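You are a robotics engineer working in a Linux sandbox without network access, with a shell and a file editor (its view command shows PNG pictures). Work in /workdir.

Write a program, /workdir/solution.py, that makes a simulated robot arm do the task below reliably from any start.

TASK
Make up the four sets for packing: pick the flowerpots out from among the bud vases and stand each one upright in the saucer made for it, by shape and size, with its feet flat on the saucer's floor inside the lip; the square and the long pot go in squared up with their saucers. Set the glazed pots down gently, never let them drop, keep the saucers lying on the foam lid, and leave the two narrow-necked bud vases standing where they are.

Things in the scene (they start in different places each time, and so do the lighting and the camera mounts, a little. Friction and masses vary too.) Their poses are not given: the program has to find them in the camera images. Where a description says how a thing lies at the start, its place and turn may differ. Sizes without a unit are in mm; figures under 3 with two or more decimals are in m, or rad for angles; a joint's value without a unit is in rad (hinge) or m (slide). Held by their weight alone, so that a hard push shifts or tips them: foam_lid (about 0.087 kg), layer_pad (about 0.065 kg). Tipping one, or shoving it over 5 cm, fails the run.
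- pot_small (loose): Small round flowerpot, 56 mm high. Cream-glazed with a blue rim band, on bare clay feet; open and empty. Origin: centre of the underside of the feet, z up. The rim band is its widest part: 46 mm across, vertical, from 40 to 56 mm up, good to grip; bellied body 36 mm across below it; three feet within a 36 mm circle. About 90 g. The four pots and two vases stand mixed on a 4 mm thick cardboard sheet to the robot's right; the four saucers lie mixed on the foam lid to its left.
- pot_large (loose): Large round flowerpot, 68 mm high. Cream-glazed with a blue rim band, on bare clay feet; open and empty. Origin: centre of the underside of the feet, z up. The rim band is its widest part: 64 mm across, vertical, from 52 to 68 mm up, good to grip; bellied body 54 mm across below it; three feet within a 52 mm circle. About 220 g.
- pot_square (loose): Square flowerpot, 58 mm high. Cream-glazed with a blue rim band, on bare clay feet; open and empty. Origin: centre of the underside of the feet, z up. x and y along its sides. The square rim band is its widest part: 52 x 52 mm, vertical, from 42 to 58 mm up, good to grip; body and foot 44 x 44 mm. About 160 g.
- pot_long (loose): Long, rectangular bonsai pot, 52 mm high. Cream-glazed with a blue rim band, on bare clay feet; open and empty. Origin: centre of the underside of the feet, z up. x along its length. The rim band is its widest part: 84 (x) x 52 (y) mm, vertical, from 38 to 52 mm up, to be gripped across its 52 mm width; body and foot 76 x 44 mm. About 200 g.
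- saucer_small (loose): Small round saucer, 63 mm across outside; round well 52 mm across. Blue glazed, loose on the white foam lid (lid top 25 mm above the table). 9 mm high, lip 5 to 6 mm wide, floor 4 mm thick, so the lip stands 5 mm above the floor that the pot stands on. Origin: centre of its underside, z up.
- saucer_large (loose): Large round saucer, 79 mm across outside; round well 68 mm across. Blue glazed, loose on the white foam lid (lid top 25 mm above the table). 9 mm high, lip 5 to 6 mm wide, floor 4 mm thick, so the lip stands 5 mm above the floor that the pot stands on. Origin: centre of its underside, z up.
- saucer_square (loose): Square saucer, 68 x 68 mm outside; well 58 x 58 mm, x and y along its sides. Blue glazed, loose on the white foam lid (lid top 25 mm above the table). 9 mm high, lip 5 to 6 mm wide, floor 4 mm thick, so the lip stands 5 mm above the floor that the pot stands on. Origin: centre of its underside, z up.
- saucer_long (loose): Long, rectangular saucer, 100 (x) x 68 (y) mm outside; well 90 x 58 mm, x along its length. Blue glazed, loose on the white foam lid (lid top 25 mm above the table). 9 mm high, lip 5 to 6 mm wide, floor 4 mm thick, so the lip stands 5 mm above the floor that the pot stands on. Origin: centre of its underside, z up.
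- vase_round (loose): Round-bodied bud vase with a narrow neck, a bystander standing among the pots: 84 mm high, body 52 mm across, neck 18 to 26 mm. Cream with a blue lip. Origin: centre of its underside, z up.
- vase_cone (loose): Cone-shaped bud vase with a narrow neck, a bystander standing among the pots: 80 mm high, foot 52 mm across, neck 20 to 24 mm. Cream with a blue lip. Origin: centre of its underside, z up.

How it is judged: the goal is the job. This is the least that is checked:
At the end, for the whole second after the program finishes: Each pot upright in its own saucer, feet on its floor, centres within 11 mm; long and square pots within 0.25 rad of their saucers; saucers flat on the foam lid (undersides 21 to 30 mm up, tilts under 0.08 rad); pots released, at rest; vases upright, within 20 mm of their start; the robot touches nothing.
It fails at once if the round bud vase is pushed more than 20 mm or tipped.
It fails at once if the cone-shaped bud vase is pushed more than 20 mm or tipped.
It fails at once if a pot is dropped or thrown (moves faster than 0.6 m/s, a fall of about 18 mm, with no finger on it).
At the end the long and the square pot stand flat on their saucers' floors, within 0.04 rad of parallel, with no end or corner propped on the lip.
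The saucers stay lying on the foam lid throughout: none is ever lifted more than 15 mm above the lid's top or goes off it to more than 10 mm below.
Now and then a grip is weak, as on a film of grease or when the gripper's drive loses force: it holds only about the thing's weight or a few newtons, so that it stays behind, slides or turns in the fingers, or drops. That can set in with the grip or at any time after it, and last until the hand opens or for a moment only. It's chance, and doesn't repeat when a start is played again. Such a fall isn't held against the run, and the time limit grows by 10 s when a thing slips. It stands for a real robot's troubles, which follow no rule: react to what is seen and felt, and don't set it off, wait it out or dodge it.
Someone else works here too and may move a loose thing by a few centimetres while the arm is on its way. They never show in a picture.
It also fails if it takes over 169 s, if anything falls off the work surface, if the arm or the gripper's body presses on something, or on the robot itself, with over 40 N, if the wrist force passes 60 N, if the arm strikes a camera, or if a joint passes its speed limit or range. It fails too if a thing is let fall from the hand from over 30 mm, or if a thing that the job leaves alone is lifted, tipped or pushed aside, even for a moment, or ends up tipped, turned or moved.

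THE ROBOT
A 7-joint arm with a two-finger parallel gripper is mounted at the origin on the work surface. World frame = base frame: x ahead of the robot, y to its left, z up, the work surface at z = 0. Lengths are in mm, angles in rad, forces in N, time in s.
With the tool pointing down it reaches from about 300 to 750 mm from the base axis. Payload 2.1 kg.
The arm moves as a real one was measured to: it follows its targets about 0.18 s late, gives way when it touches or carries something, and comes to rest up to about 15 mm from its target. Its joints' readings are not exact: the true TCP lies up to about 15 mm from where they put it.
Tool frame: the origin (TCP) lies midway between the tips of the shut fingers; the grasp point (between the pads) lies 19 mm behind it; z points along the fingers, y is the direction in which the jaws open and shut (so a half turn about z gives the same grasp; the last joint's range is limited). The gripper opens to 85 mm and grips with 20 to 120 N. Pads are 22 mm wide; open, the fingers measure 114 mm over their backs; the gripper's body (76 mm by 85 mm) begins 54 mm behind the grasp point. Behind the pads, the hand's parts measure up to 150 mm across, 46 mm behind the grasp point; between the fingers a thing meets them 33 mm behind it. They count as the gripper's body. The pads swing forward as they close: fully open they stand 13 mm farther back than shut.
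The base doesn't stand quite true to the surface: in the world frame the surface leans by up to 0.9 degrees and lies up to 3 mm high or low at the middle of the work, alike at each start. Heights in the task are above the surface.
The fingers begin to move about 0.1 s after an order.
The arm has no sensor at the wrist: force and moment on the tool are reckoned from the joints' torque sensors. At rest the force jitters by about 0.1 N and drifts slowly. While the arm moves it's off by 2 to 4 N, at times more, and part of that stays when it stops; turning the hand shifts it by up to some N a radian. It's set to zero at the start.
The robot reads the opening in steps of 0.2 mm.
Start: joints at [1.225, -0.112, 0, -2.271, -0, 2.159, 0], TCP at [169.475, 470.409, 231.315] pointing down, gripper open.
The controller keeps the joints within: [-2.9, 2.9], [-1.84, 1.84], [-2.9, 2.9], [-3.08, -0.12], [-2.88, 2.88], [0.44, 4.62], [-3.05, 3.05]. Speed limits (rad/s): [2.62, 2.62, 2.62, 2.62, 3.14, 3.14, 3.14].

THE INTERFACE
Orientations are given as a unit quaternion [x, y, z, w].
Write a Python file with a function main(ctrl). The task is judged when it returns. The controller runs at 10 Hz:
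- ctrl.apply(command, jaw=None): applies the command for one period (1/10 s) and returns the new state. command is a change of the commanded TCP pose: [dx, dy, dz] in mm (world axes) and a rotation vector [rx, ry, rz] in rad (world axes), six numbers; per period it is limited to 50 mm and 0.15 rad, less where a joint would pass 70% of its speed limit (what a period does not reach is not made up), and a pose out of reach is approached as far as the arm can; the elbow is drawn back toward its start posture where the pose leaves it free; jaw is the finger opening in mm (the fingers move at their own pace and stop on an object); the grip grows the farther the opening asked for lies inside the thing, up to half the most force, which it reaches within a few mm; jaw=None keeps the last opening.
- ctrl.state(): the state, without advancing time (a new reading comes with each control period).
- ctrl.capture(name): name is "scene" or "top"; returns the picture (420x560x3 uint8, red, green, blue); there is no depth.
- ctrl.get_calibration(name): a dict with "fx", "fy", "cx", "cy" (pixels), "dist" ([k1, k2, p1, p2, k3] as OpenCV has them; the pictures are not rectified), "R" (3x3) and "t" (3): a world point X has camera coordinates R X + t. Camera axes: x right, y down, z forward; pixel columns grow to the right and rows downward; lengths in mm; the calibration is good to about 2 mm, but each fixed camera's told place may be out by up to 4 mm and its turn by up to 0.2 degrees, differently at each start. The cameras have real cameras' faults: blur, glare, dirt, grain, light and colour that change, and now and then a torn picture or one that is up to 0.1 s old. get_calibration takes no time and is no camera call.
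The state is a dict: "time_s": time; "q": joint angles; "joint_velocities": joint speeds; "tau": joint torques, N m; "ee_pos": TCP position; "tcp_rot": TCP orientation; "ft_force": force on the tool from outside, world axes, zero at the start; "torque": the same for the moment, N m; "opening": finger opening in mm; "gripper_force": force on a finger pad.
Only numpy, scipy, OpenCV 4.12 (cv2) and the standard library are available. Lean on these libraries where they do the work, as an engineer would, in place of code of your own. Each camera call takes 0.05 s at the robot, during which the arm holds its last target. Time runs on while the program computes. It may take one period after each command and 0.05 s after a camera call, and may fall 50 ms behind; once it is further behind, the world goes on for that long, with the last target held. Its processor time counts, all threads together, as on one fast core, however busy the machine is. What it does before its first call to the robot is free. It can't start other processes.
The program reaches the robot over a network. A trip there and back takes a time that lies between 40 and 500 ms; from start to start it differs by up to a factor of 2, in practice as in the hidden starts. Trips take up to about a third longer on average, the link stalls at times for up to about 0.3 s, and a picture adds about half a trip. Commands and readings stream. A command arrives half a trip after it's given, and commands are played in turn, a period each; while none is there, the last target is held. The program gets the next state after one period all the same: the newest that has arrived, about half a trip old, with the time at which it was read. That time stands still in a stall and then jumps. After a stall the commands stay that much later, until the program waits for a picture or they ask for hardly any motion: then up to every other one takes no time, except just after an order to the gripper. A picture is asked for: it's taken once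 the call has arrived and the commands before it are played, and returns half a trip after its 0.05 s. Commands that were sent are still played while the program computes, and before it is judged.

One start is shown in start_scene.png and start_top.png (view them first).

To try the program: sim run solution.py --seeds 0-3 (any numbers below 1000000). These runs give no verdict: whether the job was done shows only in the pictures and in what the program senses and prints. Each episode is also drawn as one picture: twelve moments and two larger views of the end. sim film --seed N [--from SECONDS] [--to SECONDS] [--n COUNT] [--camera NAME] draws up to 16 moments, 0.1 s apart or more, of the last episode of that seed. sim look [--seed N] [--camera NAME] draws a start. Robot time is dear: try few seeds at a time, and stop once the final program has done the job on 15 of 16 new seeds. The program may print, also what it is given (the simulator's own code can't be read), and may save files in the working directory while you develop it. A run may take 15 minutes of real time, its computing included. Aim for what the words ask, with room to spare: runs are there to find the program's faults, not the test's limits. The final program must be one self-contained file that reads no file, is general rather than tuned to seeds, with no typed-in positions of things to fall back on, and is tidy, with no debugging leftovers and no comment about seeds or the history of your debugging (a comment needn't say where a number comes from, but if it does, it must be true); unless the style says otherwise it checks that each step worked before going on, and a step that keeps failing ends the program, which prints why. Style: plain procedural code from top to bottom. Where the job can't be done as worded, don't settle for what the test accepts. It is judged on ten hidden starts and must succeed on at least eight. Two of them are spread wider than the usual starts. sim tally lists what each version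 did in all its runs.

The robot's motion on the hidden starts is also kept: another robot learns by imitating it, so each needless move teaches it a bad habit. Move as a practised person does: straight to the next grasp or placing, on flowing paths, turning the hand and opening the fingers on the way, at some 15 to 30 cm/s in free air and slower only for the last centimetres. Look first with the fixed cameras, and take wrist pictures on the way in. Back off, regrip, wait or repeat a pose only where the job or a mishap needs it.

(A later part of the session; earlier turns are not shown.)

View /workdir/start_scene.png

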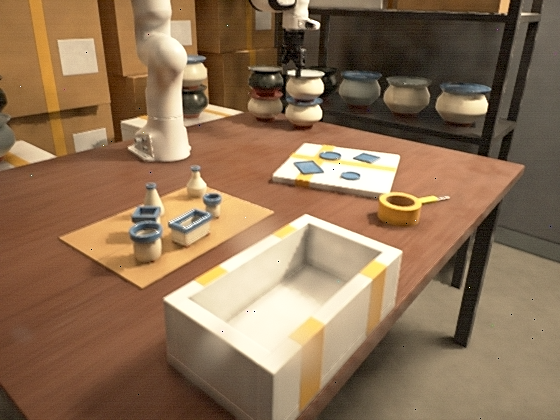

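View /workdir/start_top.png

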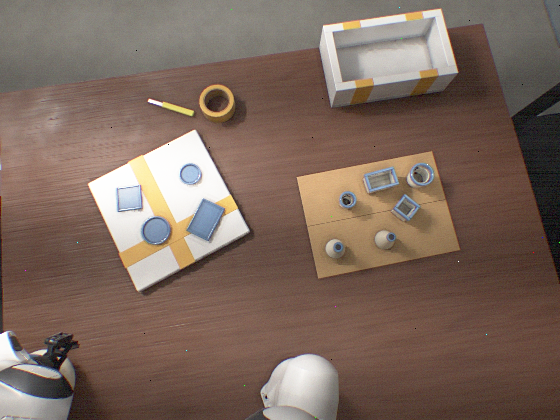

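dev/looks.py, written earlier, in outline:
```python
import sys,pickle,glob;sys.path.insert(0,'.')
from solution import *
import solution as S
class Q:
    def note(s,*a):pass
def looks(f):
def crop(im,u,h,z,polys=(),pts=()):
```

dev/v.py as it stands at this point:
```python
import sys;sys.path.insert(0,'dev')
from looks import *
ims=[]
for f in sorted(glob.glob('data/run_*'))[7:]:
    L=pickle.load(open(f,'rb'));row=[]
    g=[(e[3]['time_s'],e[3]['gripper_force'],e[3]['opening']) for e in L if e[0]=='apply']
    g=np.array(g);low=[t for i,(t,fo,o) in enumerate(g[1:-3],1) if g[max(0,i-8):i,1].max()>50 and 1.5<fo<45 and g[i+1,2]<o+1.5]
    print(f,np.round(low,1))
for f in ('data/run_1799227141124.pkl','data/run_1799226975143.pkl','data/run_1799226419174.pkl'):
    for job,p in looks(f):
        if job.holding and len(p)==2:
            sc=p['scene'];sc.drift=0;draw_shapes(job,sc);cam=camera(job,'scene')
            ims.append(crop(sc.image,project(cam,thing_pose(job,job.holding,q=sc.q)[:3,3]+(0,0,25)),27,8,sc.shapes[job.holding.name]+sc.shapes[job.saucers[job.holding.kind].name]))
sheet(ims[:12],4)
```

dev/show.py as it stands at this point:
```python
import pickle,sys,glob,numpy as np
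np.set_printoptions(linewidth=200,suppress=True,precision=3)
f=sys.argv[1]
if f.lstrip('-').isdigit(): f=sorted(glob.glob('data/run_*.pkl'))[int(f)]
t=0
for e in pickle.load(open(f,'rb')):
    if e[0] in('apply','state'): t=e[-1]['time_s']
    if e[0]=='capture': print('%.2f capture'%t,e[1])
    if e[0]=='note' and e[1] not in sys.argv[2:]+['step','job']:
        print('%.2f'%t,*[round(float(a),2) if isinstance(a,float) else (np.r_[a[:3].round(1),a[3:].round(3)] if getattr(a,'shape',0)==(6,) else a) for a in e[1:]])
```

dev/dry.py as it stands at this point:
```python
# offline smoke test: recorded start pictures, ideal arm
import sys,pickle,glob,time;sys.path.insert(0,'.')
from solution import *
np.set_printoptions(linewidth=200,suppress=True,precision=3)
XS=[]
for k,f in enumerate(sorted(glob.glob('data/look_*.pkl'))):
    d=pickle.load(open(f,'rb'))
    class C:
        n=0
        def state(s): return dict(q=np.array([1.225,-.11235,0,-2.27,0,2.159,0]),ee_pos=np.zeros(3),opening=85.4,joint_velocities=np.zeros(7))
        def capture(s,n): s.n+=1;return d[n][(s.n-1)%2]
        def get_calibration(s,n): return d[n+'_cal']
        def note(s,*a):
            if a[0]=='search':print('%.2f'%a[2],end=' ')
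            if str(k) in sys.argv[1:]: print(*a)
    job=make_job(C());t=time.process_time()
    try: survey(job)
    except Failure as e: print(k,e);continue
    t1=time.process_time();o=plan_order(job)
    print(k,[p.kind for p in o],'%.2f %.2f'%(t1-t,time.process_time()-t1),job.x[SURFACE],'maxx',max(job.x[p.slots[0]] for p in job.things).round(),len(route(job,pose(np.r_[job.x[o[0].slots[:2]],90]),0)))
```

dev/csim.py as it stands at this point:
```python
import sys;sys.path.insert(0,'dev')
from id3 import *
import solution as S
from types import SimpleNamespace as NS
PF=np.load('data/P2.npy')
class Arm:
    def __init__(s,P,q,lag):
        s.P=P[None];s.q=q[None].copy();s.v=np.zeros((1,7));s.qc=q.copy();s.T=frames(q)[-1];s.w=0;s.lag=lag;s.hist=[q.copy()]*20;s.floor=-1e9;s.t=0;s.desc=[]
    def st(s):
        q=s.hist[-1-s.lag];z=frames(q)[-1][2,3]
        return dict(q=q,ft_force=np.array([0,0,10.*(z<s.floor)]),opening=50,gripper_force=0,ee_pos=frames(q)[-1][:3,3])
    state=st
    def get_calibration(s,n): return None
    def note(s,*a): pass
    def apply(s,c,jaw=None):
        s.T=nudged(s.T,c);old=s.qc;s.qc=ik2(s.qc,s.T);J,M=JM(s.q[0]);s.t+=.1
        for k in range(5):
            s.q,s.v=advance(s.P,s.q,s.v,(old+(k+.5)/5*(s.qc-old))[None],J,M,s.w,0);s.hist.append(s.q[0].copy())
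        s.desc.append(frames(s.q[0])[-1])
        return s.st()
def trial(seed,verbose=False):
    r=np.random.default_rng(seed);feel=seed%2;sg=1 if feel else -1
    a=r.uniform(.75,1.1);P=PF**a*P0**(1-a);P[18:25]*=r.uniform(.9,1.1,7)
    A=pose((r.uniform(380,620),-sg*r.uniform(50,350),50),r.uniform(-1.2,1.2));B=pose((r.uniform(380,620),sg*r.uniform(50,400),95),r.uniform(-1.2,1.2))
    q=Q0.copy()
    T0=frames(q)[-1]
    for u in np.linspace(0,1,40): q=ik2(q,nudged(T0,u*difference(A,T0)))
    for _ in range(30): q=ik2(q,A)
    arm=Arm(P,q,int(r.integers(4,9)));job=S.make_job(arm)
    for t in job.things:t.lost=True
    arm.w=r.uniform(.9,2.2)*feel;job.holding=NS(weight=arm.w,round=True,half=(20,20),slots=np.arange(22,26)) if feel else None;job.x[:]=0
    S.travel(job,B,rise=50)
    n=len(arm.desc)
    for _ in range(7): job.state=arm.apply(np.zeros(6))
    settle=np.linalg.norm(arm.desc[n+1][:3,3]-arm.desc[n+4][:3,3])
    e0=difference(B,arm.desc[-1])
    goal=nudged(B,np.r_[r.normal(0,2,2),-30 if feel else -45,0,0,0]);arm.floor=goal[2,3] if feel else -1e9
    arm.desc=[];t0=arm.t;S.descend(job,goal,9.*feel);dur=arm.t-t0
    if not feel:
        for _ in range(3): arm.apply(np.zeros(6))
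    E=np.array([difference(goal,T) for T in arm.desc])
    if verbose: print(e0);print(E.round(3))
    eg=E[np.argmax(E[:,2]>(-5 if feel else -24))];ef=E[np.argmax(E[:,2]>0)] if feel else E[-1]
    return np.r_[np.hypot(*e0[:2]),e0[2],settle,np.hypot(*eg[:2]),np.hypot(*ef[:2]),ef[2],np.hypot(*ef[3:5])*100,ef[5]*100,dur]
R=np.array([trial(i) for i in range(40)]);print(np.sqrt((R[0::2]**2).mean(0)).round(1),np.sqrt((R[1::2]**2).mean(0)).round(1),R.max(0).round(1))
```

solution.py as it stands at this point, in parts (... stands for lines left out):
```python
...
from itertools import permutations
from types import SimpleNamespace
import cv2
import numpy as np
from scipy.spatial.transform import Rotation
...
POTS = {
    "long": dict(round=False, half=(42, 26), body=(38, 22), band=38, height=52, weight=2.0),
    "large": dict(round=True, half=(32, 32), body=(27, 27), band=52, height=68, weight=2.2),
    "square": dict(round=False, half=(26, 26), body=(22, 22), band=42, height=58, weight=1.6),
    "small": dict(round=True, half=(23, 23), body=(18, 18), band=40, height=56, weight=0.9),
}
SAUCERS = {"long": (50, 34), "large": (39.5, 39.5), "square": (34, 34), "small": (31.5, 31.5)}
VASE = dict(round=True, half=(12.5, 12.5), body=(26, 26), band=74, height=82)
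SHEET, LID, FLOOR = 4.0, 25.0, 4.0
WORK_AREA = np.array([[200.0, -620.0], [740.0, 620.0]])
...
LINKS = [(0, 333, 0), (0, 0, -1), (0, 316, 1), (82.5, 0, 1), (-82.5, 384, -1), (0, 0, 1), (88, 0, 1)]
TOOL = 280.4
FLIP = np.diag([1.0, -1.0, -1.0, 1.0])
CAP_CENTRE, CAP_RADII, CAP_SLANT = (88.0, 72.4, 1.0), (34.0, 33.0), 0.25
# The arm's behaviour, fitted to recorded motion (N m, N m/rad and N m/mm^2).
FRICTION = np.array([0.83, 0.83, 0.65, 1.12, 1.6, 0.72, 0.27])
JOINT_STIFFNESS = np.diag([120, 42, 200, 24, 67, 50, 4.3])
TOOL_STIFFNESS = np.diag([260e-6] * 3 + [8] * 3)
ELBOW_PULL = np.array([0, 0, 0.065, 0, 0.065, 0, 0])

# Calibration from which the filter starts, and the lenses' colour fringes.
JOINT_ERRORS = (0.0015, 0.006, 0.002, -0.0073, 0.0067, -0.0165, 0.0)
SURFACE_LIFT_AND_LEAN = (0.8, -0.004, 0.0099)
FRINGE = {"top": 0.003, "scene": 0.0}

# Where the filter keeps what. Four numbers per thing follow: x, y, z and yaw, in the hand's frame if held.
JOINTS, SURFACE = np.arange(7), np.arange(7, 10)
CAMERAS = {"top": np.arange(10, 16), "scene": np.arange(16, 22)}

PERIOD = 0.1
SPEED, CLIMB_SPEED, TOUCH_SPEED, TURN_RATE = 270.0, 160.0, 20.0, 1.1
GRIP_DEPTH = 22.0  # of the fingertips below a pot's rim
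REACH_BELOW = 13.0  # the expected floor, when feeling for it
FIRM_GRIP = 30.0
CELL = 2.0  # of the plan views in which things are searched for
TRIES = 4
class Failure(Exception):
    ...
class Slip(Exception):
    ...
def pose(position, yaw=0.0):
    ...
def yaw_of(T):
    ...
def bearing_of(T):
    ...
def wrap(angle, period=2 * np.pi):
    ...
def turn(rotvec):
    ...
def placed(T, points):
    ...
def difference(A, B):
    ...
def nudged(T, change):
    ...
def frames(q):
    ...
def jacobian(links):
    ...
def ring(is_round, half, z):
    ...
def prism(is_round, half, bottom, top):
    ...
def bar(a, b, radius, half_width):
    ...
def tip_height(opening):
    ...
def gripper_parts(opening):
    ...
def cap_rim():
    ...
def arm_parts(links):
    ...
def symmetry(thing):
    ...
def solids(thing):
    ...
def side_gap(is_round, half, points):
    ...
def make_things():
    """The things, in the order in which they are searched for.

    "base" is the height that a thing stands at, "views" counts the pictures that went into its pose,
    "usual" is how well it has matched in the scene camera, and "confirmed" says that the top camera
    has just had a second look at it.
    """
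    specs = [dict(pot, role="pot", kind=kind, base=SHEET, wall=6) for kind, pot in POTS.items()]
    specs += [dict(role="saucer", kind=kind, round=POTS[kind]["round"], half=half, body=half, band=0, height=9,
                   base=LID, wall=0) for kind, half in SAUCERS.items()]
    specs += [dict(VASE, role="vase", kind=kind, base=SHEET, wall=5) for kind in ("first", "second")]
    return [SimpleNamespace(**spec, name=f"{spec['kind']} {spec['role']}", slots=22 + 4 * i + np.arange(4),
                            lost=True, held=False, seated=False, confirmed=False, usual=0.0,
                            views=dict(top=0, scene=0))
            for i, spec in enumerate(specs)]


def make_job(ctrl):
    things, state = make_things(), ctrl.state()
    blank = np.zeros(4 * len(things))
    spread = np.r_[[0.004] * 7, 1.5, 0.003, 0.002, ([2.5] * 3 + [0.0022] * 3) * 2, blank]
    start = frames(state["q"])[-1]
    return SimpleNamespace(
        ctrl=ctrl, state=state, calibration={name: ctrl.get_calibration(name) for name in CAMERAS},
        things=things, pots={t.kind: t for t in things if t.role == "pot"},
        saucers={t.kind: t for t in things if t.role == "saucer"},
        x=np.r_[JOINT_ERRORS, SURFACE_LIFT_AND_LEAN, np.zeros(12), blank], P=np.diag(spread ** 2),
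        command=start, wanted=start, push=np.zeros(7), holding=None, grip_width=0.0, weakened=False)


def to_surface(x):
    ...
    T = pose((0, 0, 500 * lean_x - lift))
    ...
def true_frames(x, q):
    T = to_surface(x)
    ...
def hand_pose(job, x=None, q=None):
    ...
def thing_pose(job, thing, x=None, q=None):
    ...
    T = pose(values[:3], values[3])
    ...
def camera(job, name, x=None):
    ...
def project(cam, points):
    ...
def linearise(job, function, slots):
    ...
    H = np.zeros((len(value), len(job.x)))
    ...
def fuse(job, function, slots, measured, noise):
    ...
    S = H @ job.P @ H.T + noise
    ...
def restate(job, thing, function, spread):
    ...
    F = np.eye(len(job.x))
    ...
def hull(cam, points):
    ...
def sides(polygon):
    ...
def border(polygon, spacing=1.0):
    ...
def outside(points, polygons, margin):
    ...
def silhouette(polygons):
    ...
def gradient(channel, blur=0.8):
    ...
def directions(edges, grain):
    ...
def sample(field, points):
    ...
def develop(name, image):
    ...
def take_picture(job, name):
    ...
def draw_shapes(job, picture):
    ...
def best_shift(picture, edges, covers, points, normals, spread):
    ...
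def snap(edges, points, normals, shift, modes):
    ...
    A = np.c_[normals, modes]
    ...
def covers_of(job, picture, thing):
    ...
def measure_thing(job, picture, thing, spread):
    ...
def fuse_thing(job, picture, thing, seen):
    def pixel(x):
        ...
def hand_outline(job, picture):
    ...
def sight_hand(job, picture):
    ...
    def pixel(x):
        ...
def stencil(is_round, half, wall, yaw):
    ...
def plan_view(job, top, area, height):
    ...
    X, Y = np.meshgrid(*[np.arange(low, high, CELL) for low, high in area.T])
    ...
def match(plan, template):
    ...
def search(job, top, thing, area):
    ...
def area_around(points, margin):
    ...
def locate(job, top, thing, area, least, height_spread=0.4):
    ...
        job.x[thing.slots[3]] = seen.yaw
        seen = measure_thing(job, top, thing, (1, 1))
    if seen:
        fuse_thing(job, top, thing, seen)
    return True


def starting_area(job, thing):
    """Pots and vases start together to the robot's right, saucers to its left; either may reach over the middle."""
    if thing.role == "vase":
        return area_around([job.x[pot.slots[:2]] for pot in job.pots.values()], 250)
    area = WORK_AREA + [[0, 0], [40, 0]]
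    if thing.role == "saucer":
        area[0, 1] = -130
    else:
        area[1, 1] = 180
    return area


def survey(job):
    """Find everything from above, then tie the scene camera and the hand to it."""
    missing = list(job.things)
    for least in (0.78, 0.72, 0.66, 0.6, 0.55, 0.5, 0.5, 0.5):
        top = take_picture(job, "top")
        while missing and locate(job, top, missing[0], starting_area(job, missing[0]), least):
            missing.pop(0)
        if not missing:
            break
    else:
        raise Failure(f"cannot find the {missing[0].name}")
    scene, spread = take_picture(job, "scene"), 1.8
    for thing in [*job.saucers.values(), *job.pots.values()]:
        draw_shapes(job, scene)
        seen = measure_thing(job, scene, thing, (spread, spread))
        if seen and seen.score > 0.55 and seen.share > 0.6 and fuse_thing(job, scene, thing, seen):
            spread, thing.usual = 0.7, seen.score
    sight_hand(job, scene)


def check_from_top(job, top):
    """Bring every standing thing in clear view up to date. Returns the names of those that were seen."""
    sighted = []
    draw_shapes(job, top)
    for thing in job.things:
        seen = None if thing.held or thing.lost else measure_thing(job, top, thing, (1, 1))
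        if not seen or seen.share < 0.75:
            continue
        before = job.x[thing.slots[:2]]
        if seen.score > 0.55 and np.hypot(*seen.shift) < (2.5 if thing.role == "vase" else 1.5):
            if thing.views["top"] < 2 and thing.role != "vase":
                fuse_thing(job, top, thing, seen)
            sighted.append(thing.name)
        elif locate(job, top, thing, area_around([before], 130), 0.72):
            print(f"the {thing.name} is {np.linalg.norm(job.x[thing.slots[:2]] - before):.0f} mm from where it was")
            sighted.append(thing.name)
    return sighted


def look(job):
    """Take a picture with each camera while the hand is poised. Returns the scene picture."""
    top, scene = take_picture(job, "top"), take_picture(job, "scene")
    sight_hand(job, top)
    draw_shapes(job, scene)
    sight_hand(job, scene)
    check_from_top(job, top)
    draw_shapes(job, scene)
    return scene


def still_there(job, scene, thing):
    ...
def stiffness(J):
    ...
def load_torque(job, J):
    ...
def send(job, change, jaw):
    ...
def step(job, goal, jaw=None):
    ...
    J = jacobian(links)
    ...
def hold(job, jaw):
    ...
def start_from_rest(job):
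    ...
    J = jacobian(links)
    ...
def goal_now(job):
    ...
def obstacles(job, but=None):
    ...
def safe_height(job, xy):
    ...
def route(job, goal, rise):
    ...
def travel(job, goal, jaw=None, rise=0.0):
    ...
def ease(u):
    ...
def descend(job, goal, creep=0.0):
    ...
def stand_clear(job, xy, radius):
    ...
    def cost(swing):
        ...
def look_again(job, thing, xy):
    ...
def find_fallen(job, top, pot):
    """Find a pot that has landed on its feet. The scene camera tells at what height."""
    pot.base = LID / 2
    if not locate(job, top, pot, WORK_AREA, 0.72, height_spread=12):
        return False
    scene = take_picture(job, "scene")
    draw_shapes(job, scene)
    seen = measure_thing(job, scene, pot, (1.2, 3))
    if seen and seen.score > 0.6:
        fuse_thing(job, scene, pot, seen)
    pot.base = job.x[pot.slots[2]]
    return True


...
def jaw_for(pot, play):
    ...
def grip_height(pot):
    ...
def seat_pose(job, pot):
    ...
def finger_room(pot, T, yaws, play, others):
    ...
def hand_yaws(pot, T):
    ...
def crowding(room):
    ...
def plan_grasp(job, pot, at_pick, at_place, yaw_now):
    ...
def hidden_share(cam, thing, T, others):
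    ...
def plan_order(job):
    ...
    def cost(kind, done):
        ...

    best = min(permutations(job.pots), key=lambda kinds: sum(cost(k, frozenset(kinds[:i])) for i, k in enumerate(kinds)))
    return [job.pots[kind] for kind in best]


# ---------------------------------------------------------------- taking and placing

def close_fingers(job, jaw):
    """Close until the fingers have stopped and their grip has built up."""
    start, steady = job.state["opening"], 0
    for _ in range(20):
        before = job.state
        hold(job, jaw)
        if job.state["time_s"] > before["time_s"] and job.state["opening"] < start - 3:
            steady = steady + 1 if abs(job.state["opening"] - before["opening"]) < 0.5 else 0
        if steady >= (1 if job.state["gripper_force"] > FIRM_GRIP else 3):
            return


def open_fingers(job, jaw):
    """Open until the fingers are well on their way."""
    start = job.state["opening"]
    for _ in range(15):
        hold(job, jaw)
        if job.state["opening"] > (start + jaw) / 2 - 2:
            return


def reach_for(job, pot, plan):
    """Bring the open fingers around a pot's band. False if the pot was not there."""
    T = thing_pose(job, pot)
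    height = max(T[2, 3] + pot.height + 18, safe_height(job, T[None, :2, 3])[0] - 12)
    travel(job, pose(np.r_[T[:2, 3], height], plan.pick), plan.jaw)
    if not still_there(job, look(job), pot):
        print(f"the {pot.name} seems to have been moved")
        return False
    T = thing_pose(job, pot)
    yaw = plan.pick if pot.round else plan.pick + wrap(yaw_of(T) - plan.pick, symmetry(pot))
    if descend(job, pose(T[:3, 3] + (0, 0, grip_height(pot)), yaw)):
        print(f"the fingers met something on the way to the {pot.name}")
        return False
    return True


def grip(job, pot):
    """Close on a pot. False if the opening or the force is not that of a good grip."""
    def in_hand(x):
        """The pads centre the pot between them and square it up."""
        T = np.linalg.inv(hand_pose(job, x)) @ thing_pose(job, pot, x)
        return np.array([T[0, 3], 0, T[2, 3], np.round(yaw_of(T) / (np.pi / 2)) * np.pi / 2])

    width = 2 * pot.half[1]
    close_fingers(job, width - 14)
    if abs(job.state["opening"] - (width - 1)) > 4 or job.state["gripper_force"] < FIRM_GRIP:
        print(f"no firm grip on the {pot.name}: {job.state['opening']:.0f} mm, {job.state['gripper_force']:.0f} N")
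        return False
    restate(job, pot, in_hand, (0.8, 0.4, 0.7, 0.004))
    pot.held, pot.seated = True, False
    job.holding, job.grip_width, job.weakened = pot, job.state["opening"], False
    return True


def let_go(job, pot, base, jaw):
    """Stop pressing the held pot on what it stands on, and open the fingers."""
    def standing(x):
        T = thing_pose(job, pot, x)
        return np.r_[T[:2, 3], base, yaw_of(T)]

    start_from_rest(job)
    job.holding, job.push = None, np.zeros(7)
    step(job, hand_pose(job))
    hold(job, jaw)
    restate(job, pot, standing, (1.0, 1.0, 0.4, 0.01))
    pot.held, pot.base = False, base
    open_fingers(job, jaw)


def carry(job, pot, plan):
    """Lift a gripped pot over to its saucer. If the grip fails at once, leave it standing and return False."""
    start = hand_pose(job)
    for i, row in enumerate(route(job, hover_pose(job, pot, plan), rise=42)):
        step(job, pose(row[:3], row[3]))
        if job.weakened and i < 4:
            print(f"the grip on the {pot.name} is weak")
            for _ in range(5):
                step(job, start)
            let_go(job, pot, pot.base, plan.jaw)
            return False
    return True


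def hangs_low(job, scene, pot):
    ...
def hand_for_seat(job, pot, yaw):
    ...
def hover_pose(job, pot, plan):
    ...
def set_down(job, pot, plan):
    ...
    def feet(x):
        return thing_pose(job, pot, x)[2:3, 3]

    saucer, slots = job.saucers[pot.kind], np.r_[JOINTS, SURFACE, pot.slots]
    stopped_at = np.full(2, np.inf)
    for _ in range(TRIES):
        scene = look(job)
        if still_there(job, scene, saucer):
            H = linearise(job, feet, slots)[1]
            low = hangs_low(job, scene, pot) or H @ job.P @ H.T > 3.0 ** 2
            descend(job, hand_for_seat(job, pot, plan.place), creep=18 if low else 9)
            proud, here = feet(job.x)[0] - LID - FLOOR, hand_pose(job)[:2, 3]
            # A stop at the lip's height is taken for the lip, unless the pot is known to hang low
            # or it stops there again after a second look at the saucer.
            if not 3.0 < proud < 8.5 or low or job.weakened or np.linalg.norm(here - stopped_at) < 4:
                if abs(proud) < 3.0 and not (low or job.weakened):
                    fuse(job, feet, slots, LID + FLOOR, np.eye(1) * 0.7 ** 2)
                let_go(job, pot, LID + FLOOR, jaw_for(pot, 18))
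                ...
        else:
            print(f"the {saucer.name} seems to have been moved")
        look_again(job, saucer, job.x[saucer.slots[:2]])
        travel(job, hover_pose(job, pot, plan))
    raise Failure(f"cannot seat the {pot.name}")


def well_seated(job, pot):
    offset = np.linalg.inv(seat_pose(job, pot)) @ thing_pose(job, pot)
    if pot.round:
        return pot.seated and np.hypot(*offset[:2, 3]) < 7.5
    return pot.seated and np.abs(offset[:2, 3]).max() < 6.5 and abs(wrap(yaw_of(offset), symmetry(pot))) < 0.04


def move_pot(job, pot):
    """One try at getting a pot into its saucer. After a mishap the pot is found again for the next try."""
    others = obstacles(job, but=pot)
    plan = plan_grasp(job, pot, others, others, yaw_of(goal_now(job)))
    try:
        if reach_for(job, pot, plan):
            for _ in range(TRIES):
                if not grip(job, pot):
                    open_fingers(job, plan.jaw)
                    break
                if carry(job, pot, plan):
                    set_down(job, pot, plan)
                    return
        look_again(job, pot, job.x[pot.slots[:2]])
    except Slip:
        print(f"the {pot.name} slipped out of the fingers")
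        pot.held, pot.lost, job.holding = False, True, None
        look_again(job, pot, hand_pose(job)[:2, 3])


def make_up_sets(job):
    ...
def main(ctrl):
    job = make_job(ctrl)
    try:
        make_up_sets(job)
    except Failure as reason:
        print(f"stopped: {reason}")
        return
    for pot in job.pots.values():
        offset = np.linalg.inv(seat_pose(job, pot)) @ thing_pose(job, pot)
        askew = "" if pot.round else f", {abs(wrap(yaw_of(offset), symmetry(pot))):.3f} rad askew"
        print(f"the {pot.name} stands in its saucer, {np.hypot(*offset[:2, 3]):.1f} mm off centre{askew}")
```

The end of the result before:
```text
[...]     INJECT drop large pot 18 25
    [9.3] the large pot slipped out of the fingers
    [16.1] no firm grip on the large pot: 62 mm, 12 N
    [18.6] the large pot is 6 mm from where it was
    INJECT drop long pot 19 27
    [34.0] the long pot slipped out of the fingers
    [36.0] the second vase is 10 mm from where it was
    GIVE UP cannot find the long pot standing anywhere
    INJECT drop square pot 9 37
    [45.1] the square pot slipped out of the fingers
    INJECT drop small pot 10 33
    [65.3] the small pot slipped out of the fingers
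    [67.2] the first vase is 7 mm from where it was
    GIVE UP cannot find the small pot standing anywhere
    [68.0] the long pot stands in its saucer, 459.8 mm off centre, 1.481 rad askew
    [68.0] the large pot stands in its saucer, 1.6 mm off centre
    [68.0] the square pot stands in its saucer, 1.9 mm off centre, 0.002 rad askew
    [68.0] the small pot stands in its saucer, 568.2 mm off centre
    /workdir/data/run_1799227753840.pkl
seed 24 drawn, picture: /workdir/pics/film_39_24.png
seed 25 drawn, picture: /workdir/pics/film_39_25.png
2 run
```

```bash
cd /workdir; mv dev/inject.py dev/inject_drop.py; cat > dev/v.py <<'E'
import sys;sys.path.insert(0,'dev')
from looks import *
ims=[]
for f in sorted(glob.glob('data/run_*'))[-2:]:
    L=pickle.load(open(f,'rb'));want=0
    for e in L:
        if e[0]=='note' and e[1]=='print' and 'slipped' in e[2]: want=1
        if e[0]=='capture' and e[1]=='top' and want: want=0;ims.append(cv2.resize(e[2][110:330,70:490],None,fx=2.2,fy=2.2,interpolation=cv2.INTER_CUBIC))
sheet(ims,2)
E
python3 dev/v.py; python3 dev/show.py -2 | grep "search\|touch\|print"; python3 dev/show.py -1 | grep "search\|touch\|print"
```

View /workdir/pics/b.png

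```text
0.15 search long pot 0.85 [ 424. -234.] 0.59
0.15 search large pot 0.99 [418. -26.] 0.0
0.15 search square pot 0.95 [ 570. -170.] 0.79
0.15 search small pot 0.98 [ 524. -270.] 0.0
0.15 search long saucer 0.96 [388. 254.] 0.39
0.15 search large saucer 0.92 [388. 382.] 0.0
0.15 search square saucer 0.94 [566. 360.] 1.37
0.15 search small saucer 0.98 [542. 242.] 0.0
0.15 search first vase 1.05 [578.185 -48.72 ] 0.0
0.15 search second vase 1.01 [ 396.223 -136.7  ] 0.0
8.02 print the large pot slipped out of the fingers
9.86 search large pot 0.99 [416.  86.] 0.0
16.67 search long saucer 0.96 [389.339 261.581] 0.39
16.67 print the long saucer is 9 mm from where it was
16.67 search square saucer 0.95 [568.151 363.187] 1.37
16.67 print the square saucer is 6 mm from where it was
16.67 search small saucer 0.98 [543.897 244.742] 0.0
16.67 print the small saucer is 6 mm from where it was
16.67 print the large saucer seems to have been moved
18.69 search large saucer 0.93 [390.411 387.885] 0.0
18.69 print the large saucer is 8 mm from where it was
22.41 touch True 9 [-1.1    0.5   -4.6   -0.001  0.004  0.003]
22.41 print the large pot stopped 5 mm above its saucer's floor
28.90 touch True 9 [ 0.2   -1.7   -4.1   -0.005  0.004  0.001]
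33.48 search large pot 0.78 [387.782 386.835] 0.0
33.48 print the large pot is 4 mm from where it was
37.02 print the square pot slipped out of the fingers
38.76 search square pot 0.51 [578.  96.] 0.0
39.08 search square pot 0.51 [578.  96.] 0.0
39.45 search square pot 0.51 [578.  96.] 0.0
39.78 search square pot 0.51 [578.  96.] 0.0
47.68 print the small pot slipped out of the fingers
49.62 search small pot 0.52 [514.  56.] 0.0
49.82 search small pot 0.51 [514.  56.] 0.0
50.01 search small pot 0.53 [516.  58.] 0.0
50.25 search small pot 0.53 [516.  58.] 0.0
58.98 print the long pot slipped out of the fingers
61.01 search long saucer 0.76 [387.231 265.418] 0.39
61.01 print the long saucer is 7 mm from where it was
61.01 search long pot 0.88 [400. 234.] 0.39
68.89 touch True 18 [-1.2   -0.8   -4.7   -0.003  0.004 -0.001]
71.43 search long pot 0.94 [388.185 271.444] 0.39
71.43 print the long pot is 5 mm from where it was
71.43 print the long pot stands in its saucer, 5.0 mm off centre, 0.000 rad askew
71.43 print the large pot stands in its saucer, 1.6 mm off centre
71.43 print the square pot stands in its saucer, 672.6 mm off centre, 0.163 rad askew
71.43 print the small pot stands in its saucer, 595.9 mm off centre
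0.15 search long pot 0.9 [ 534. -322.] 2.95
0.15 search large pot 0.98 [ 424. -192.] 0.0
0.15 search square pot 0.91 [ 482. -460.] 0.79
0.15 search small pot 0.96 [ 368. -432.] 0.0
0.15 search long saucer 0.89 [456.  46.] 1.57
0.15 search large saucer 0.94 [410. 168.] 0.0
0.15 search square saucer 0.92 [530. 228.] 0.98
0.15 search small saucer 0.96 [556. 100.] 0.0
0.15 search first vase 1.04 [ 381.434 -314.584] 0.0
0.15 search second vase 0.88 [ 529.455 -174.604] 0.0
9.32 print the large pot slipped out of the fingers
11.49 search large pot 0.85 [394.  98.] 0.0
16.11 print no firm grip on the large pot: 62 mm, 12 N
18.63 search large pot 0.79 [399.24   94.789] 0.0
18.63 print the large pot is 6 mm from where it was
25.68 touch True 9 [-0.3   -0.3   -1.8    0.001  0.002  0.003]
33.98 print the long pot slipped out of the fingers
36.03 search second vase 0.84 [ 533.879 -185.863] 0.0
36.03 print the second vase is 10 mm from where it was
36.03 search long pot 0.5 [ 510. -106.] 2.36
36.62 search long pot 0.49 [ 512. -106.] 2.36
37.12 search long pot 0.49 [ 510. -106.] 2.36
37.73 search long pot 0.51 [ 512. -106.] 2.36
45.15 print the square pot slipped out of the fingers
47.02 search square pot 0.89 [ 500. -384.] 0.79
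57.32 touch True 9 [-1.1   -0.4   -0.2    0.001  0.002  0.   ]
65.29 print the small pot slipped out of the fingers
67.19 search first vase 1.03 [ 379.599 -309.58 ] 0.0
67.19 print the first vase is 7 mm from where it was
67.19 search small pot 0.48 [ 458. -402.] 0.0
67.49 search small pot 0.48 [ 456. -402.] 0.0
67.77 search small pot 0.49 [ 458. -400.] 0.0
67.98 search small pot 0.48 [ 458. -400.] 0.0
67.98 print the long pot stands in its saucer, 459.8 mm off centre, 1.481 rad askew
67.98 print the large pot stands in its saucer, 1.6 mm off centre
67.98 print the square pot stands in its saucer, 1.9 mm off centre, 0.002 rad askew
67.98 print the small pot stands in its saucer, 568.2 mm off centre
```

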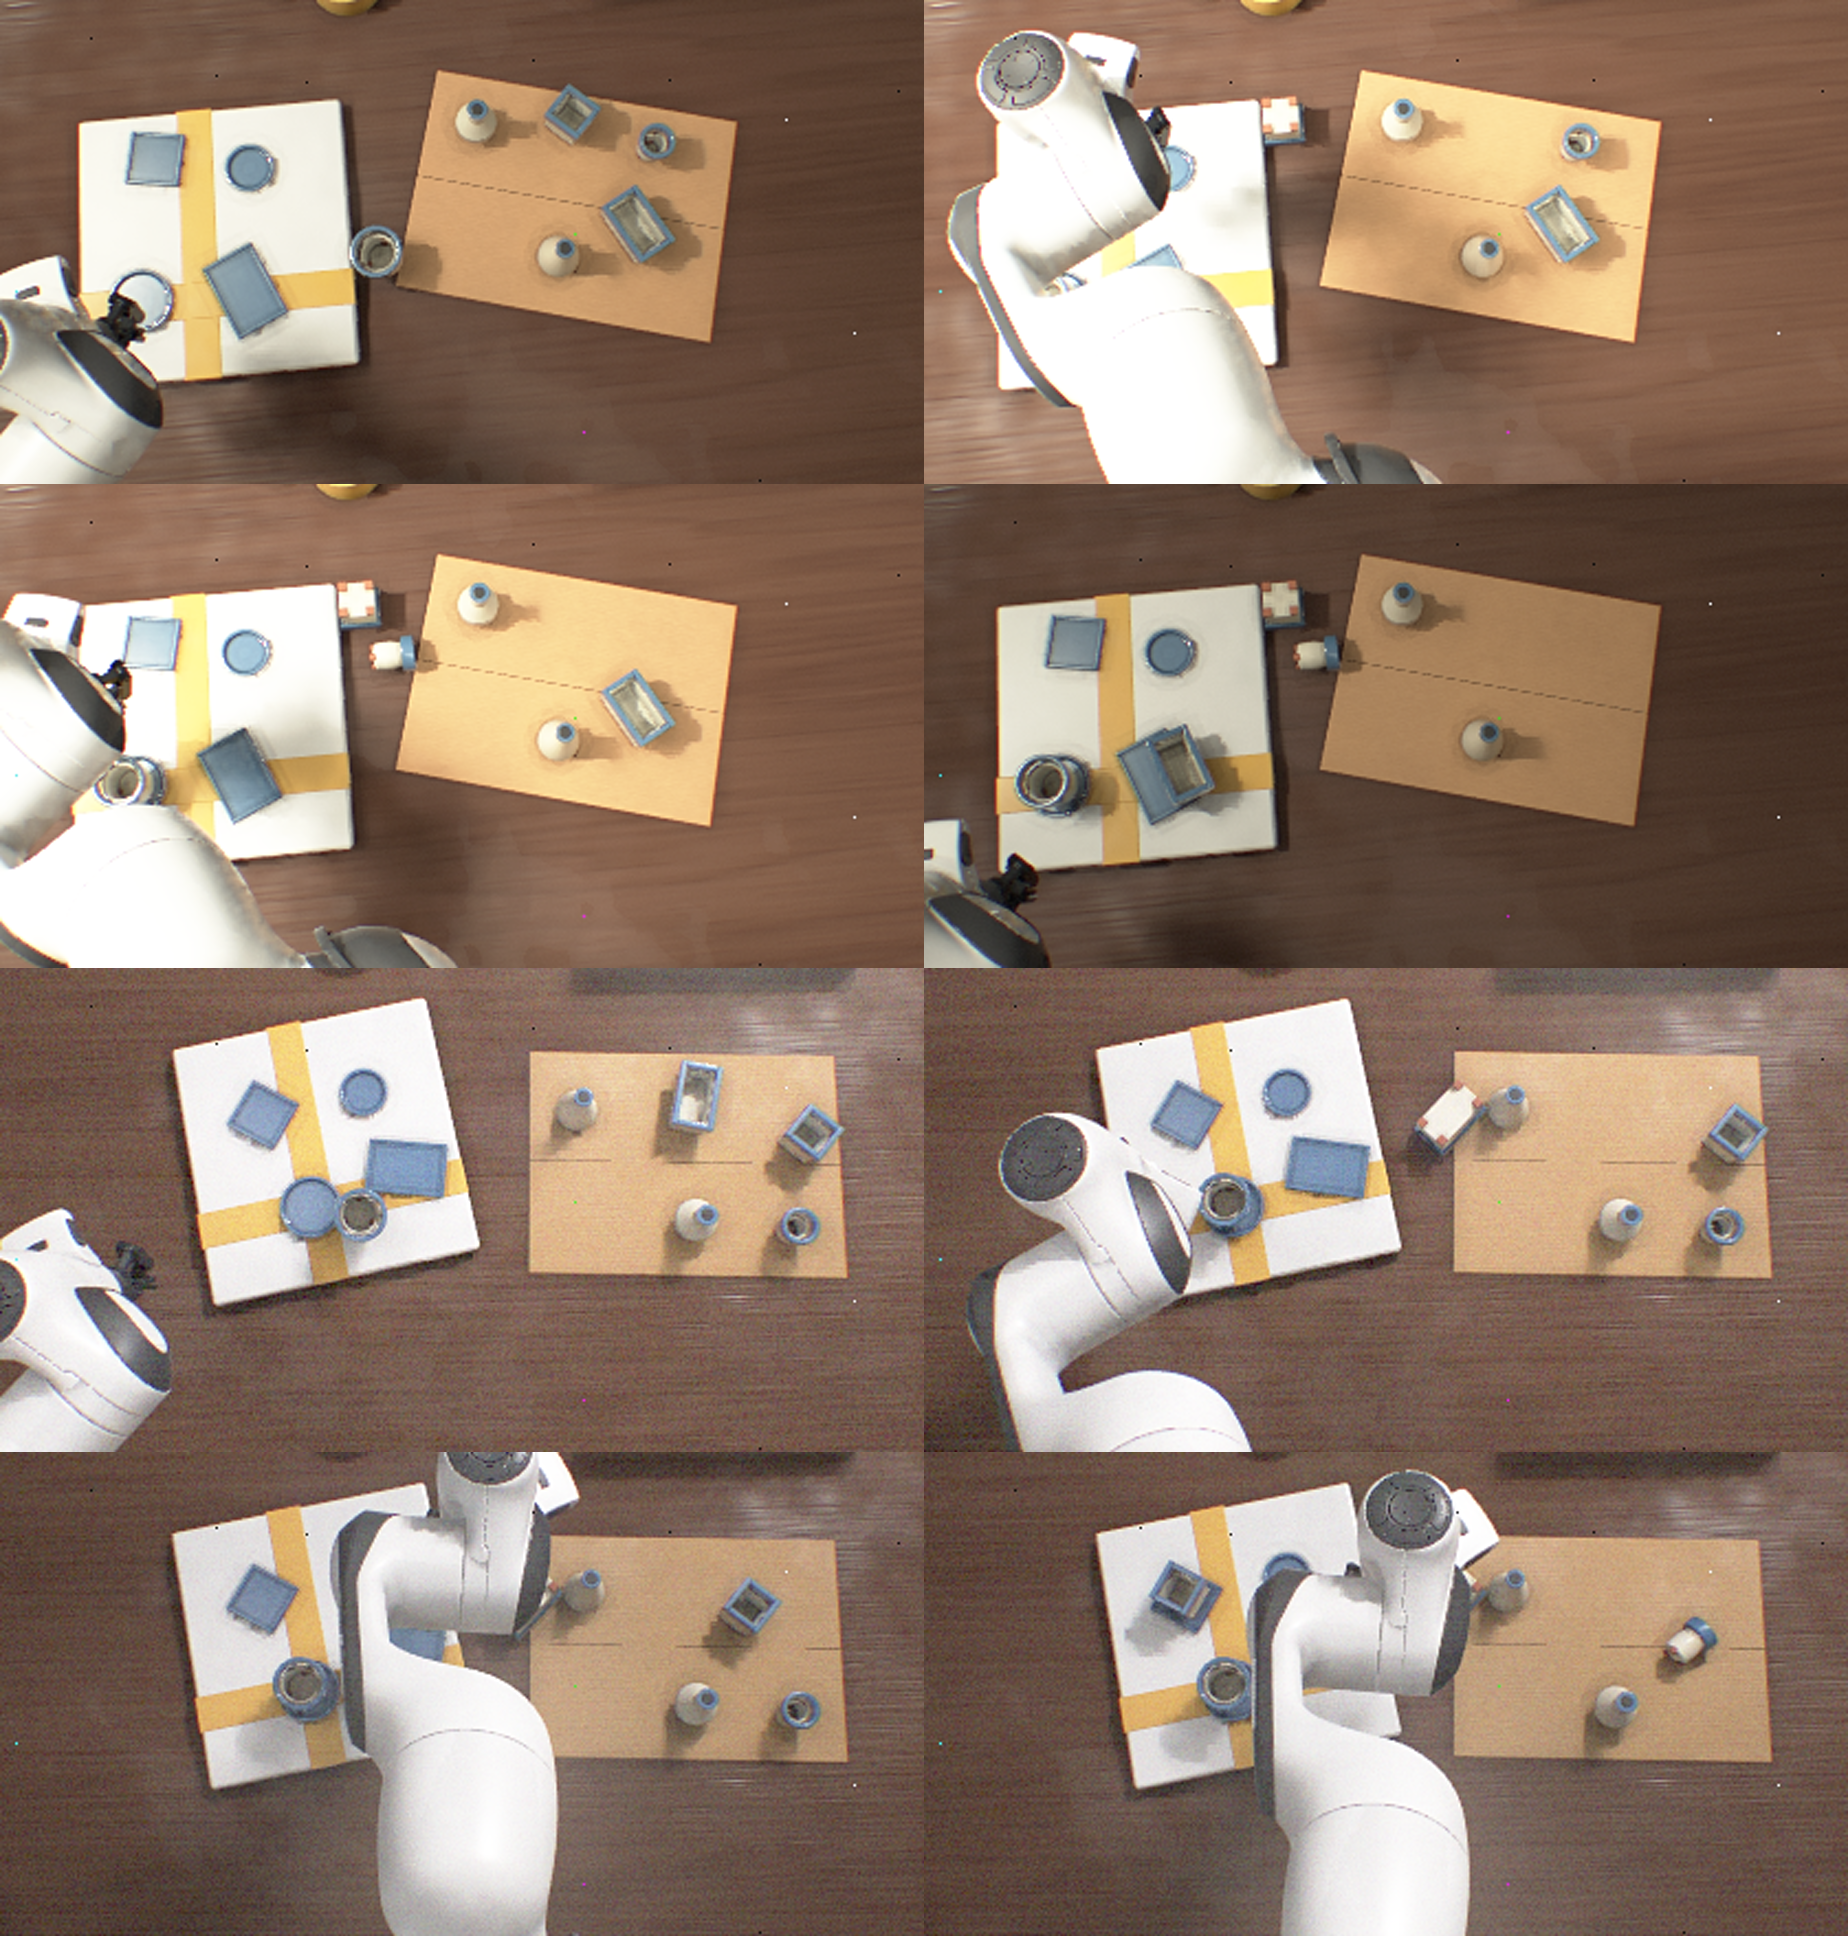

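```bash
cd /workdir; export OMP_NUM_THREADS=1; python3 - <<'E'
s=open('solution.py').read()
def rep(a,b):
    global s
    assert s.count(a)==1,(a,s.count(a));s=s.replace(a,b)
def cut(a,b,new):
    global s
    i=s.index(a);j=s.index(b,i);s=s[:i]+new+s[j:]
cut("def starting_area","def survey",'''def first_find(job, top, thing, least):
    """Look for a thing on its own side of the robot, and then some way over the middle."""
    (near, right), (far, left) = WORK_AREA
    if thing.role == "vase":
        area = area_around([job.x[pot.slots[:2]] for pot in job.pots.values()], 250)
        return locate(job, top, thing, np.minimum(area, (far, left)), least)
    own, wider = [(right, 40), (right, 180)] if thing.role == "pot" else [(0, left), (-130, left)]
    return (locate(job, top, thing, np.c_[(near, far), own], 0.8)
            or locate(job, top, thing, np.c_[(near, far + 40), wider], least))


''')
rep("locate(job, top, missing[0], starting_area(job, missing[0]), least)","first_find(job, top, missing[0], least)")
cut("def check_from_top","def look(job)",'''def check_from_top(job, top):
    """Bring every standing thing in view up to date. Returns the names of those that were seen."""
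    sighted = []
    draw_shapes(job, top)
    for thing in job.things:
        under_pot = thing.role == "saucer" and job.pots[thing.kind].seated
        seen = None if thing.held or thing.lost else measure_thing(job, top, thing, (1, 1))
        if not seen or seen.share < (0.5 if under_pot else 0.75):
            continue
        before = job.x[thing.slots[:2]]
        if seen.score > 0.55 and np.hypot(*seen.shift) < (2.5 if thing.role == "vase" else 1.5):
            if thing.views["top"] < 2 and thing.role != "vase":
                fuse_thing(job, top, thing, seen)
            sighted.append(thing.name)
        elif locate(job, top, thing, area_around([before], 130), 0.72) or under_pot and follow(job, top, thing):
            print(f"the {thing.name} is {np.linalg.norm(job.x[thing.slots[:2]] - before):.0f} mm from where it was")
            sighted.append(thing.name)
    return sighted


''')
rep('''def first_find''','''def follow(job, top, thing):
    """Find a partly covered thing again, within a few centimetres and not much turned."""
    seen = measure_thing(job, top, thing, (7, 7))
    if not seen or seen.score < 0.8:
        return False
    restate(job, thing, lambda x: x[thing.slots], (30, 30, 0, 0.2))
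    return fuse_thing(job, top, thing, seen)


def first_find''')
rep('''    pot.base = job.x[pot.slots[2]]
''','''    pot.base = job.x[pot.slots[2]]
    restate(job, pot, lambda x: x[pot.slots], (0, 0, 3, 0))  # it may lean on something
''')
cut("def grip(job","def let_go",'''def grip(job, pot, plan):
    """Close on a pot, once more if the grip is weak. False, with the fingers open, if the pot is not between them."""
    def in_hand(x):
        """The pads centre the pot between them and square it up."""
        T = np.linalg.inv(hand_pose(job, x)) @ thing_pose(job, pot, x)
        return np.array([T[0, 3], 0, T[2, 3], np.round(yaw_of(T) / (np.pi / 2)) * np.pi / 2])

    width = 2 * pot.half[1]
    for _ in range(2):
        close_fingers(job, width - 14)
        opening, force = job.state["opening"], job.state["gripper_force"]
        on_band = abs(opening - (width - 1)) < 4
        if on_band and force > FIRM_GRIP:
            restate(job, pot, in_hand, (0.8, 0.4, 0.7, 0.004))
            pot.held, pot.seated = True, False
            job.holding, job.grip_width, job.weakened = pot, opening, False
            return True
        print(f"no firm grip on the {pot.name}: {opening:.0f} mm, {force:.0f} N")
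        open_fingers(job, plan.jaw)
        if not on_band:
            break
    return False


''')
rep('''                if not grip(job, pot):
                    open_fingers(job, plan.jaw)
''','''                if not grip(job, pot, plan):
''')
rep('''            for _ in range(5):
                step(job, start)
''','''            for _ in range(7):
                step(job, start @ pose((0, 0, -1)))
''')
cut("def open_fingers","def reach_for",'''def open_fingers(job, jaw):
    """Open until the fingers are at least half way there."""
    start = job.state["opening"]
    for _ in range(15):
        hold(job, jaw)
        if job.state["opening"] > (start + jaw) / 2:
            return


''')
cut("def close_fingers","def open_fingers",'''def close_fingers(job, jaw):
    """Close until the fingers have stopped and their grip has built up."""
    widest, steady = job.state["opening"], 0
    for _ in range(20):
        before = job.state
        hold(job, jaw)
        opening = job.state["opening"]
        widest = max(widest, opening)
        if job.state["time_s"] > before["time_s"] and opening < widest - 3:
            steady = steady + 1 if abs(opening - before["opening"]) < 0.5 else 0
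        if steady >= (1 if job.state["gripper_force"] > FIRM_GRIP else 3):
            return


''')
rep('''                if abs(proud) < 3.0 and not (low or job.weakened):
                    fuse(job, feet, slots, LID + FLOOR, np.eye(1) * 0.7 ** 2)
''','''                pot.felt_floor = abs(proud) < 3.0
                if pot.felt_floor and not (low or job.weakened):
                    fuse(job, feet, slots, LID + FLOOR, np.eye(1) * 0.7 ** 2)
''')
cut("def well_seated","def move_pot",'''def seat_error(job, pot):
    """How far a pot stands from the middle of its saucer, and how far it is turned from square."""
    offset = np.linalg.inv(seat_pose(job, pot)) @ thing_pose(job, pot)
    return np.hypot(*offset[:2, 3]), 0.0 if pot.round else abs(wrap(yaw_of(offset), symmetry(pot)))


def well_seated(job, pot):
    """The wells leave 7 mm of play. Less is allowed unless the floor was felt at its proper height."""
    off_centre, askew = seat_error(job, pot)
    return pot.seated and off_centre < (6.5 if pot.felt_floor else 4.0) and askew < 0.04


''')
rep("seated=False, confirmed=False","seated=False, felt_floor=False, confirmed=False")
s=s[:s.index("    for pot in job.pots.values():\n        offset")]+'''    for pot in job.pots.values():
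        off_centre, askew = seat_error(job, pot)
        print(f"the {pot.name} stands in its saucer, {off_centre:.1f} mm off centre"
              + ("" if pot.round else f" and {askew:.3f} rad from square"))
'''
open('solution.py','w').write(s)
E
python3 dev/dry.py | cut -c1-100
cat > dev/stat.py <<'E'
import sys;sys.path.insert(0,'dev')
from looks import *
import collections
T=collections.defaultdict(list);M=collections.defaultdict(list);X=[]
for f in sorted(glob.glob('data/run_*'))[int(sys.argv[1]):int(sys.argv[2]) or None]:
    L=pickle.load(open(f,'rb'));cur=None
    for e in L:
        if e[0]!='note':continue
        if e[1]=='plan':cur=e[2]
        if e[1]=='touch':T[cur].append(e[4])
        if e[1]=='down':T['down'].append(e[4])
        if e[1]=='hand':M['hand',e[2]].append(e[3])
        if e[1]=='job':x=e[2]['x'][:10];held=e[2]['holding']
        if e[1]=='meas' and e[5] is not None and e[2]=='scene' and e[4]==(.6,.6) and e[5][1]>.55: M[e[3].split()[1],'near'].append(e[5])
    X.append(x)
for k,v in T.items(): v=np.array(v);print(k,'mean',v.mean(0),'sd',v.std(0),'proud',np.sort(-v[:,2]).round(1) if k!='down' else '')
for k,v in M.items(): v=np.array(v);print(k,v.mean(0),v.std(0),v.min(0),v.max(0))
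print(np.mean(X,0)*1000,np.std(X,0)*1000)
E
python3 dev/stat.py 7 21
```

```text
0 ['small', 'large', 'square', 'long'] 1.43 0.10 [ 1.483 -0.005  0.01 ] maxx 582.0 39
1 ['large', 'square', 'long', 'small'] 1.65 0.09 [ 0.125 -0.003  0.01 ] maxx 648.0 33
2 ['square', 'small', 'long', 'large'] 1.54 0.12 [ 1.745 -0.005  0.01 ] maxx 607.0 38
3 ['long', 'large', 'small', 'square'] 1.44 0.15 [ 1.025 -0.004  0.009] maxx 634.0 37
4 ['large', 'long', 'square', 'small'] 1.64 0.12 [ 1.088 -0.005  0.01 ] maxx 634.0 35
5 ['large', 'square', 'long', 'small'] 1.57 0.12 [ 1.119 -0.004  0.01 ] maxx 649.0 35
6 ['square', 'long', 'small', 'large'] 1.46 0.09 [ 1.021 -0.004  0.01 ] maxx 568.0 32
7 ['long', 'large', 'square', 'small'] 1.61 0.12 [ 1.058 -0.004  0.009] maxx 586.0 35
8 ['long', 'large', 'square', 'small'] 1.40 0.10 [ 0.599 -0.004  0.009] maxx 649.0 37
9 ['long', 'large', 'square', 'small'] 1.59 0.11 [ 1.342 -0.004  0.011] maxx 585.0 41
10 ['long', 'large', 'square', 'small'] 1.98 0.15 [ 0.269 -0.004  0.01 ] maxx 579.0 41
11 ['large', 'long', 'square', 'small'] 1.66 0.11 [ 0.614 -0.004  0.011] maxx 626.0 36
down mean [ 1.721 -0.64  -1.205  0.003 -0.005  0.003] sd [0.888 1.114 2.64  0.003 0.002 0.003] proud 
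long pot mean [-0.529  0.096 -1.029  0.     0.002  0.002] sd [0.633 0.504 1.955 0.001 0.001 0.002] proud [-1.2 -0.8 -0.4 -0.  -0.   0.1  0.3  0.5  0.7  0.9  0.9  1.5  1.6  5.5  5.7]
large pot mean [-0.309 -0.218  1.44   0.     0.002  0.001] sd [0.584 0.593 1.276 0.001 0.001 0.002] proud [-4.9 -2.3 -2.1 -2.1 -1.9 -1.7 -1.6 -1.6 -1.2 -0.8 -0.5 -0.   0.2  0.3]
square pot mean [-0.402 -0.047 -0.941  0.     0.002  0.001] sd [0.481 0.335 0.734 0.001 0.002 0.001] proud [0.2 0.2 0.3 0.4 0.5 0.6 0.6 0.7 0.9 1.1 1.3 1.3 2.4 2.6]
small pot mean [-0.723 -0.16   0.428 -0.     0.002  0.001] sd [0.442 0.352 0.671 0.    0.001 0.001] proud [-1.5 -1.3 -1.2 -1.  -0.7 -0.6 -0.5 -0.5 -0.2 -0.  -0.   0.3  0.5  0.8]
('hand', 'scene') [0.079 0.014] [0.365 0.623] [-0.985 -1.802] [1.517 1.321]
('hand', 'top') [0.012 0.212] [0.706 0.548] [-1.702 -1.143] [1.467 2.297]
('pot', 'near') [ 0.957  0.864 -0.067  0.163] [0.02  0.101 0.304 0.224] [ 0.87  0.64 -1.11 -0.38] [0.98 1.   0.76 0.71]
('saucer', 'near') [ 0.941  0.839 -0.07  -0.001] [0.044 0.069 0.477 0.212] [ 0.81  0.73 -1.84 -0.62] [0.98 1.   1.5  0.51]
[  0.659   6.149   3.118  -6.374   8.834 -17.221  -0.179 809.28   -3.644  10.03 ] [  1.159   1.246   1.058   1.454   1.603   1.206   0.53  538.851   1.112   0.42 ]
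```

```bash
cd /workdir; sed -i 's/if not 3.0 < proud < 8.5/if not 3.2 < proud < 8.5/; s/abs(proud) < 3.0/abs(proud) < 3.2/' solution.py; cat > dev/inject.py <<'E'
rng=np.random.default_rng()
ns['JOINT_ERRORS']=(rng.choice([-.012,.012]),-.002,0,.002,-.004,.004,0);ns['SURFACE_LIFT_AND_LEAN']=(0,0,.005)
done=set();st={}
def arm(job,pot,pl):
    if pot.kind in('small','long') and pot.name not in done: done.add(pot.name);st['n']=2 if pot.kind=='long' else 4
wrap('carry',arm)
def post(v,job,*a):
    if 'n' in st:
        st['n']-=1
        if not st['n']: job.weakened=True;del st['n']
wrap('send',None,post)
E
sim run dev/run.py --seeds 26-27 | grep -v "printed"; mv dev/inject.py dev/inject_prior.py; for i in -2 -1; do python3 dev/show.py $i | grep " hand \|touch\|down\|print" | head -22; done
```

```text
seed 26: ran (56.83 s, 1.1 s of it while the program computed)
  peaks (forces smoothed over 0.04 s; joint_speed as a share of its limit): {'wrist_N': 12.0, 'joint_speed': 0.42}
    [13.1] the large pot stopped 6 mm above its saucer's floor
    [33.4] the grip on the small pot is weak
    [46.3] the grip on the long pot is weak
    [55.4] the long pot stands in its saucer, 1.4 mm off centre and 0.000 rad from square
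    [55.4] the large pot stands in its saucer, 1.4 mm off centre
    [55.4] the square pot stands in its saucer, 0.5 mm off centre and 0.007 rad from square
    [55.4] the small pot stands in its saucer, 1.3 mm off centre
    /workdir/data/run_1799228133571.pkl
seed 27: ran (53.44 s, 1.25 s of it while the program computed)
  peaks (forces smoothed over 0.04 s; joint_speed as a share of its limit): {'wrist_N': 11.65, 'joint_speed': 0.29}
    [16.5] the square pot is 6 mm from where it was
    [18.4] the grip on the long pot is weak
    [28.7] the long pot is 4 mm from where it was
    [42.0] the grip on the small pot is weak
    [52.1] the long pot stands in its saucer, 4.9 mm off centre and 0.016 rad from square
    [52.1] the large pot stands in its saucer, 1.8 mm off centre
    [52.1] the square pot stands in its saucer, 5.0 mm off centre and 0.003 rad from square
    [52.1] the small pot stands in its saucer, 1.1 mm off centre
    /workdir/data/run_1799228138309.pkl
seed 26 drawn, picture: /workdir/pics/film_41_26.png
seed 27 drawn, picture: /workdir/pics/film_41_27.png
2 run
1.44 hand scene [-1.707  3.163]
6.00 hand top [1.768 4.008]
6.00 hand scene [0.773 1.467]
7.00 down False 0 [ 2.9   -1.4   -5.2    0.006 -0.006  0.002]
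11.83 hand top [ 1.464 -1.75 ]
11.83 hand scene [-0.416  1.604]
13.14 touch True 9 [-0.9    0.9   -6.     0.001  0.001  0.002]
13.14 print the large pot stopped 6 mm above its saucer's floor
17.29 hand top [ 0.863 -1.142]
17.29 hand scene [-0.394  0.947]
18.71 touch True 9 [-1.     0.7   -6.4    0.     0.001  0.004]
22.34 hand top [ 1.39  -0.295]
22.34 hand scene [-0.812 -0.222]
23.35 down False 0 [ 2.     1.1   -0.7    0.004 -0.004  0.002]
26.43 hand top [-0.933 -0.225]
26.43 hand scene [-0.56   0.578]
27.64 touch True 9 [ 1.8    0.4   -1.6    0.001 -0.003  0.005]
31.50 hand top [1.114 0.318]
31.50 hand scene [0.163 0.476]
32.42 down False 0 [ 1.2    0.8   -5.     0.006 -0.006  0.002]
33.41 print the grip on the small pot is weak
39.19 hand top [0.224 0.264]
5.72 hand top [4.104 0.951]
5.72 hand scene [-1.307  3.927]
6.87 down False 0 [ 1.1   -0.7   -5.2    0.009 -0.003  0.007]
10.93 hand top [ 0.908 -0.802]
10.93 hand scene [-0.905  1.032]
12.41 touch True 9 [-0.5    0.4   -1.6    0.     0.002  0.   ]
16.40 hand top [ 1.101 -0.726]
16.40 hand scene [-0.151  0.947]
16.40 print the square pot is 6 mm from where it was
17.47 down False 0 [ 1.9    1.    -2.3    0.004 -0.005  0.002]
18.37 print the grip on the long pot is weak
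23.03 hand top [-0.564 -0.236]
23.03 hand scene [-1.243 -0.239]
24.62 touch True 9 [-0.2   -0.2   -1.4    0.     0.002  0.001]
28.62 hand top [-0.231 -0.457]
28.62 hand scene [0.132 0.054]
28.62 print the long pot is 4 mm from where it was
29.69 down False 0 [ 1.     0.4   -3.5    0.004 -0.005  0.003]
33.83 hand top [-0.779 -0.291]
33.83 hand scene [-1.171  1.018]
35.58 touch True 9 [-2.2    0.1   -0.9   -0.001  0.009 -0.001]
40.06 hand top [0.117 0.43 ]
```

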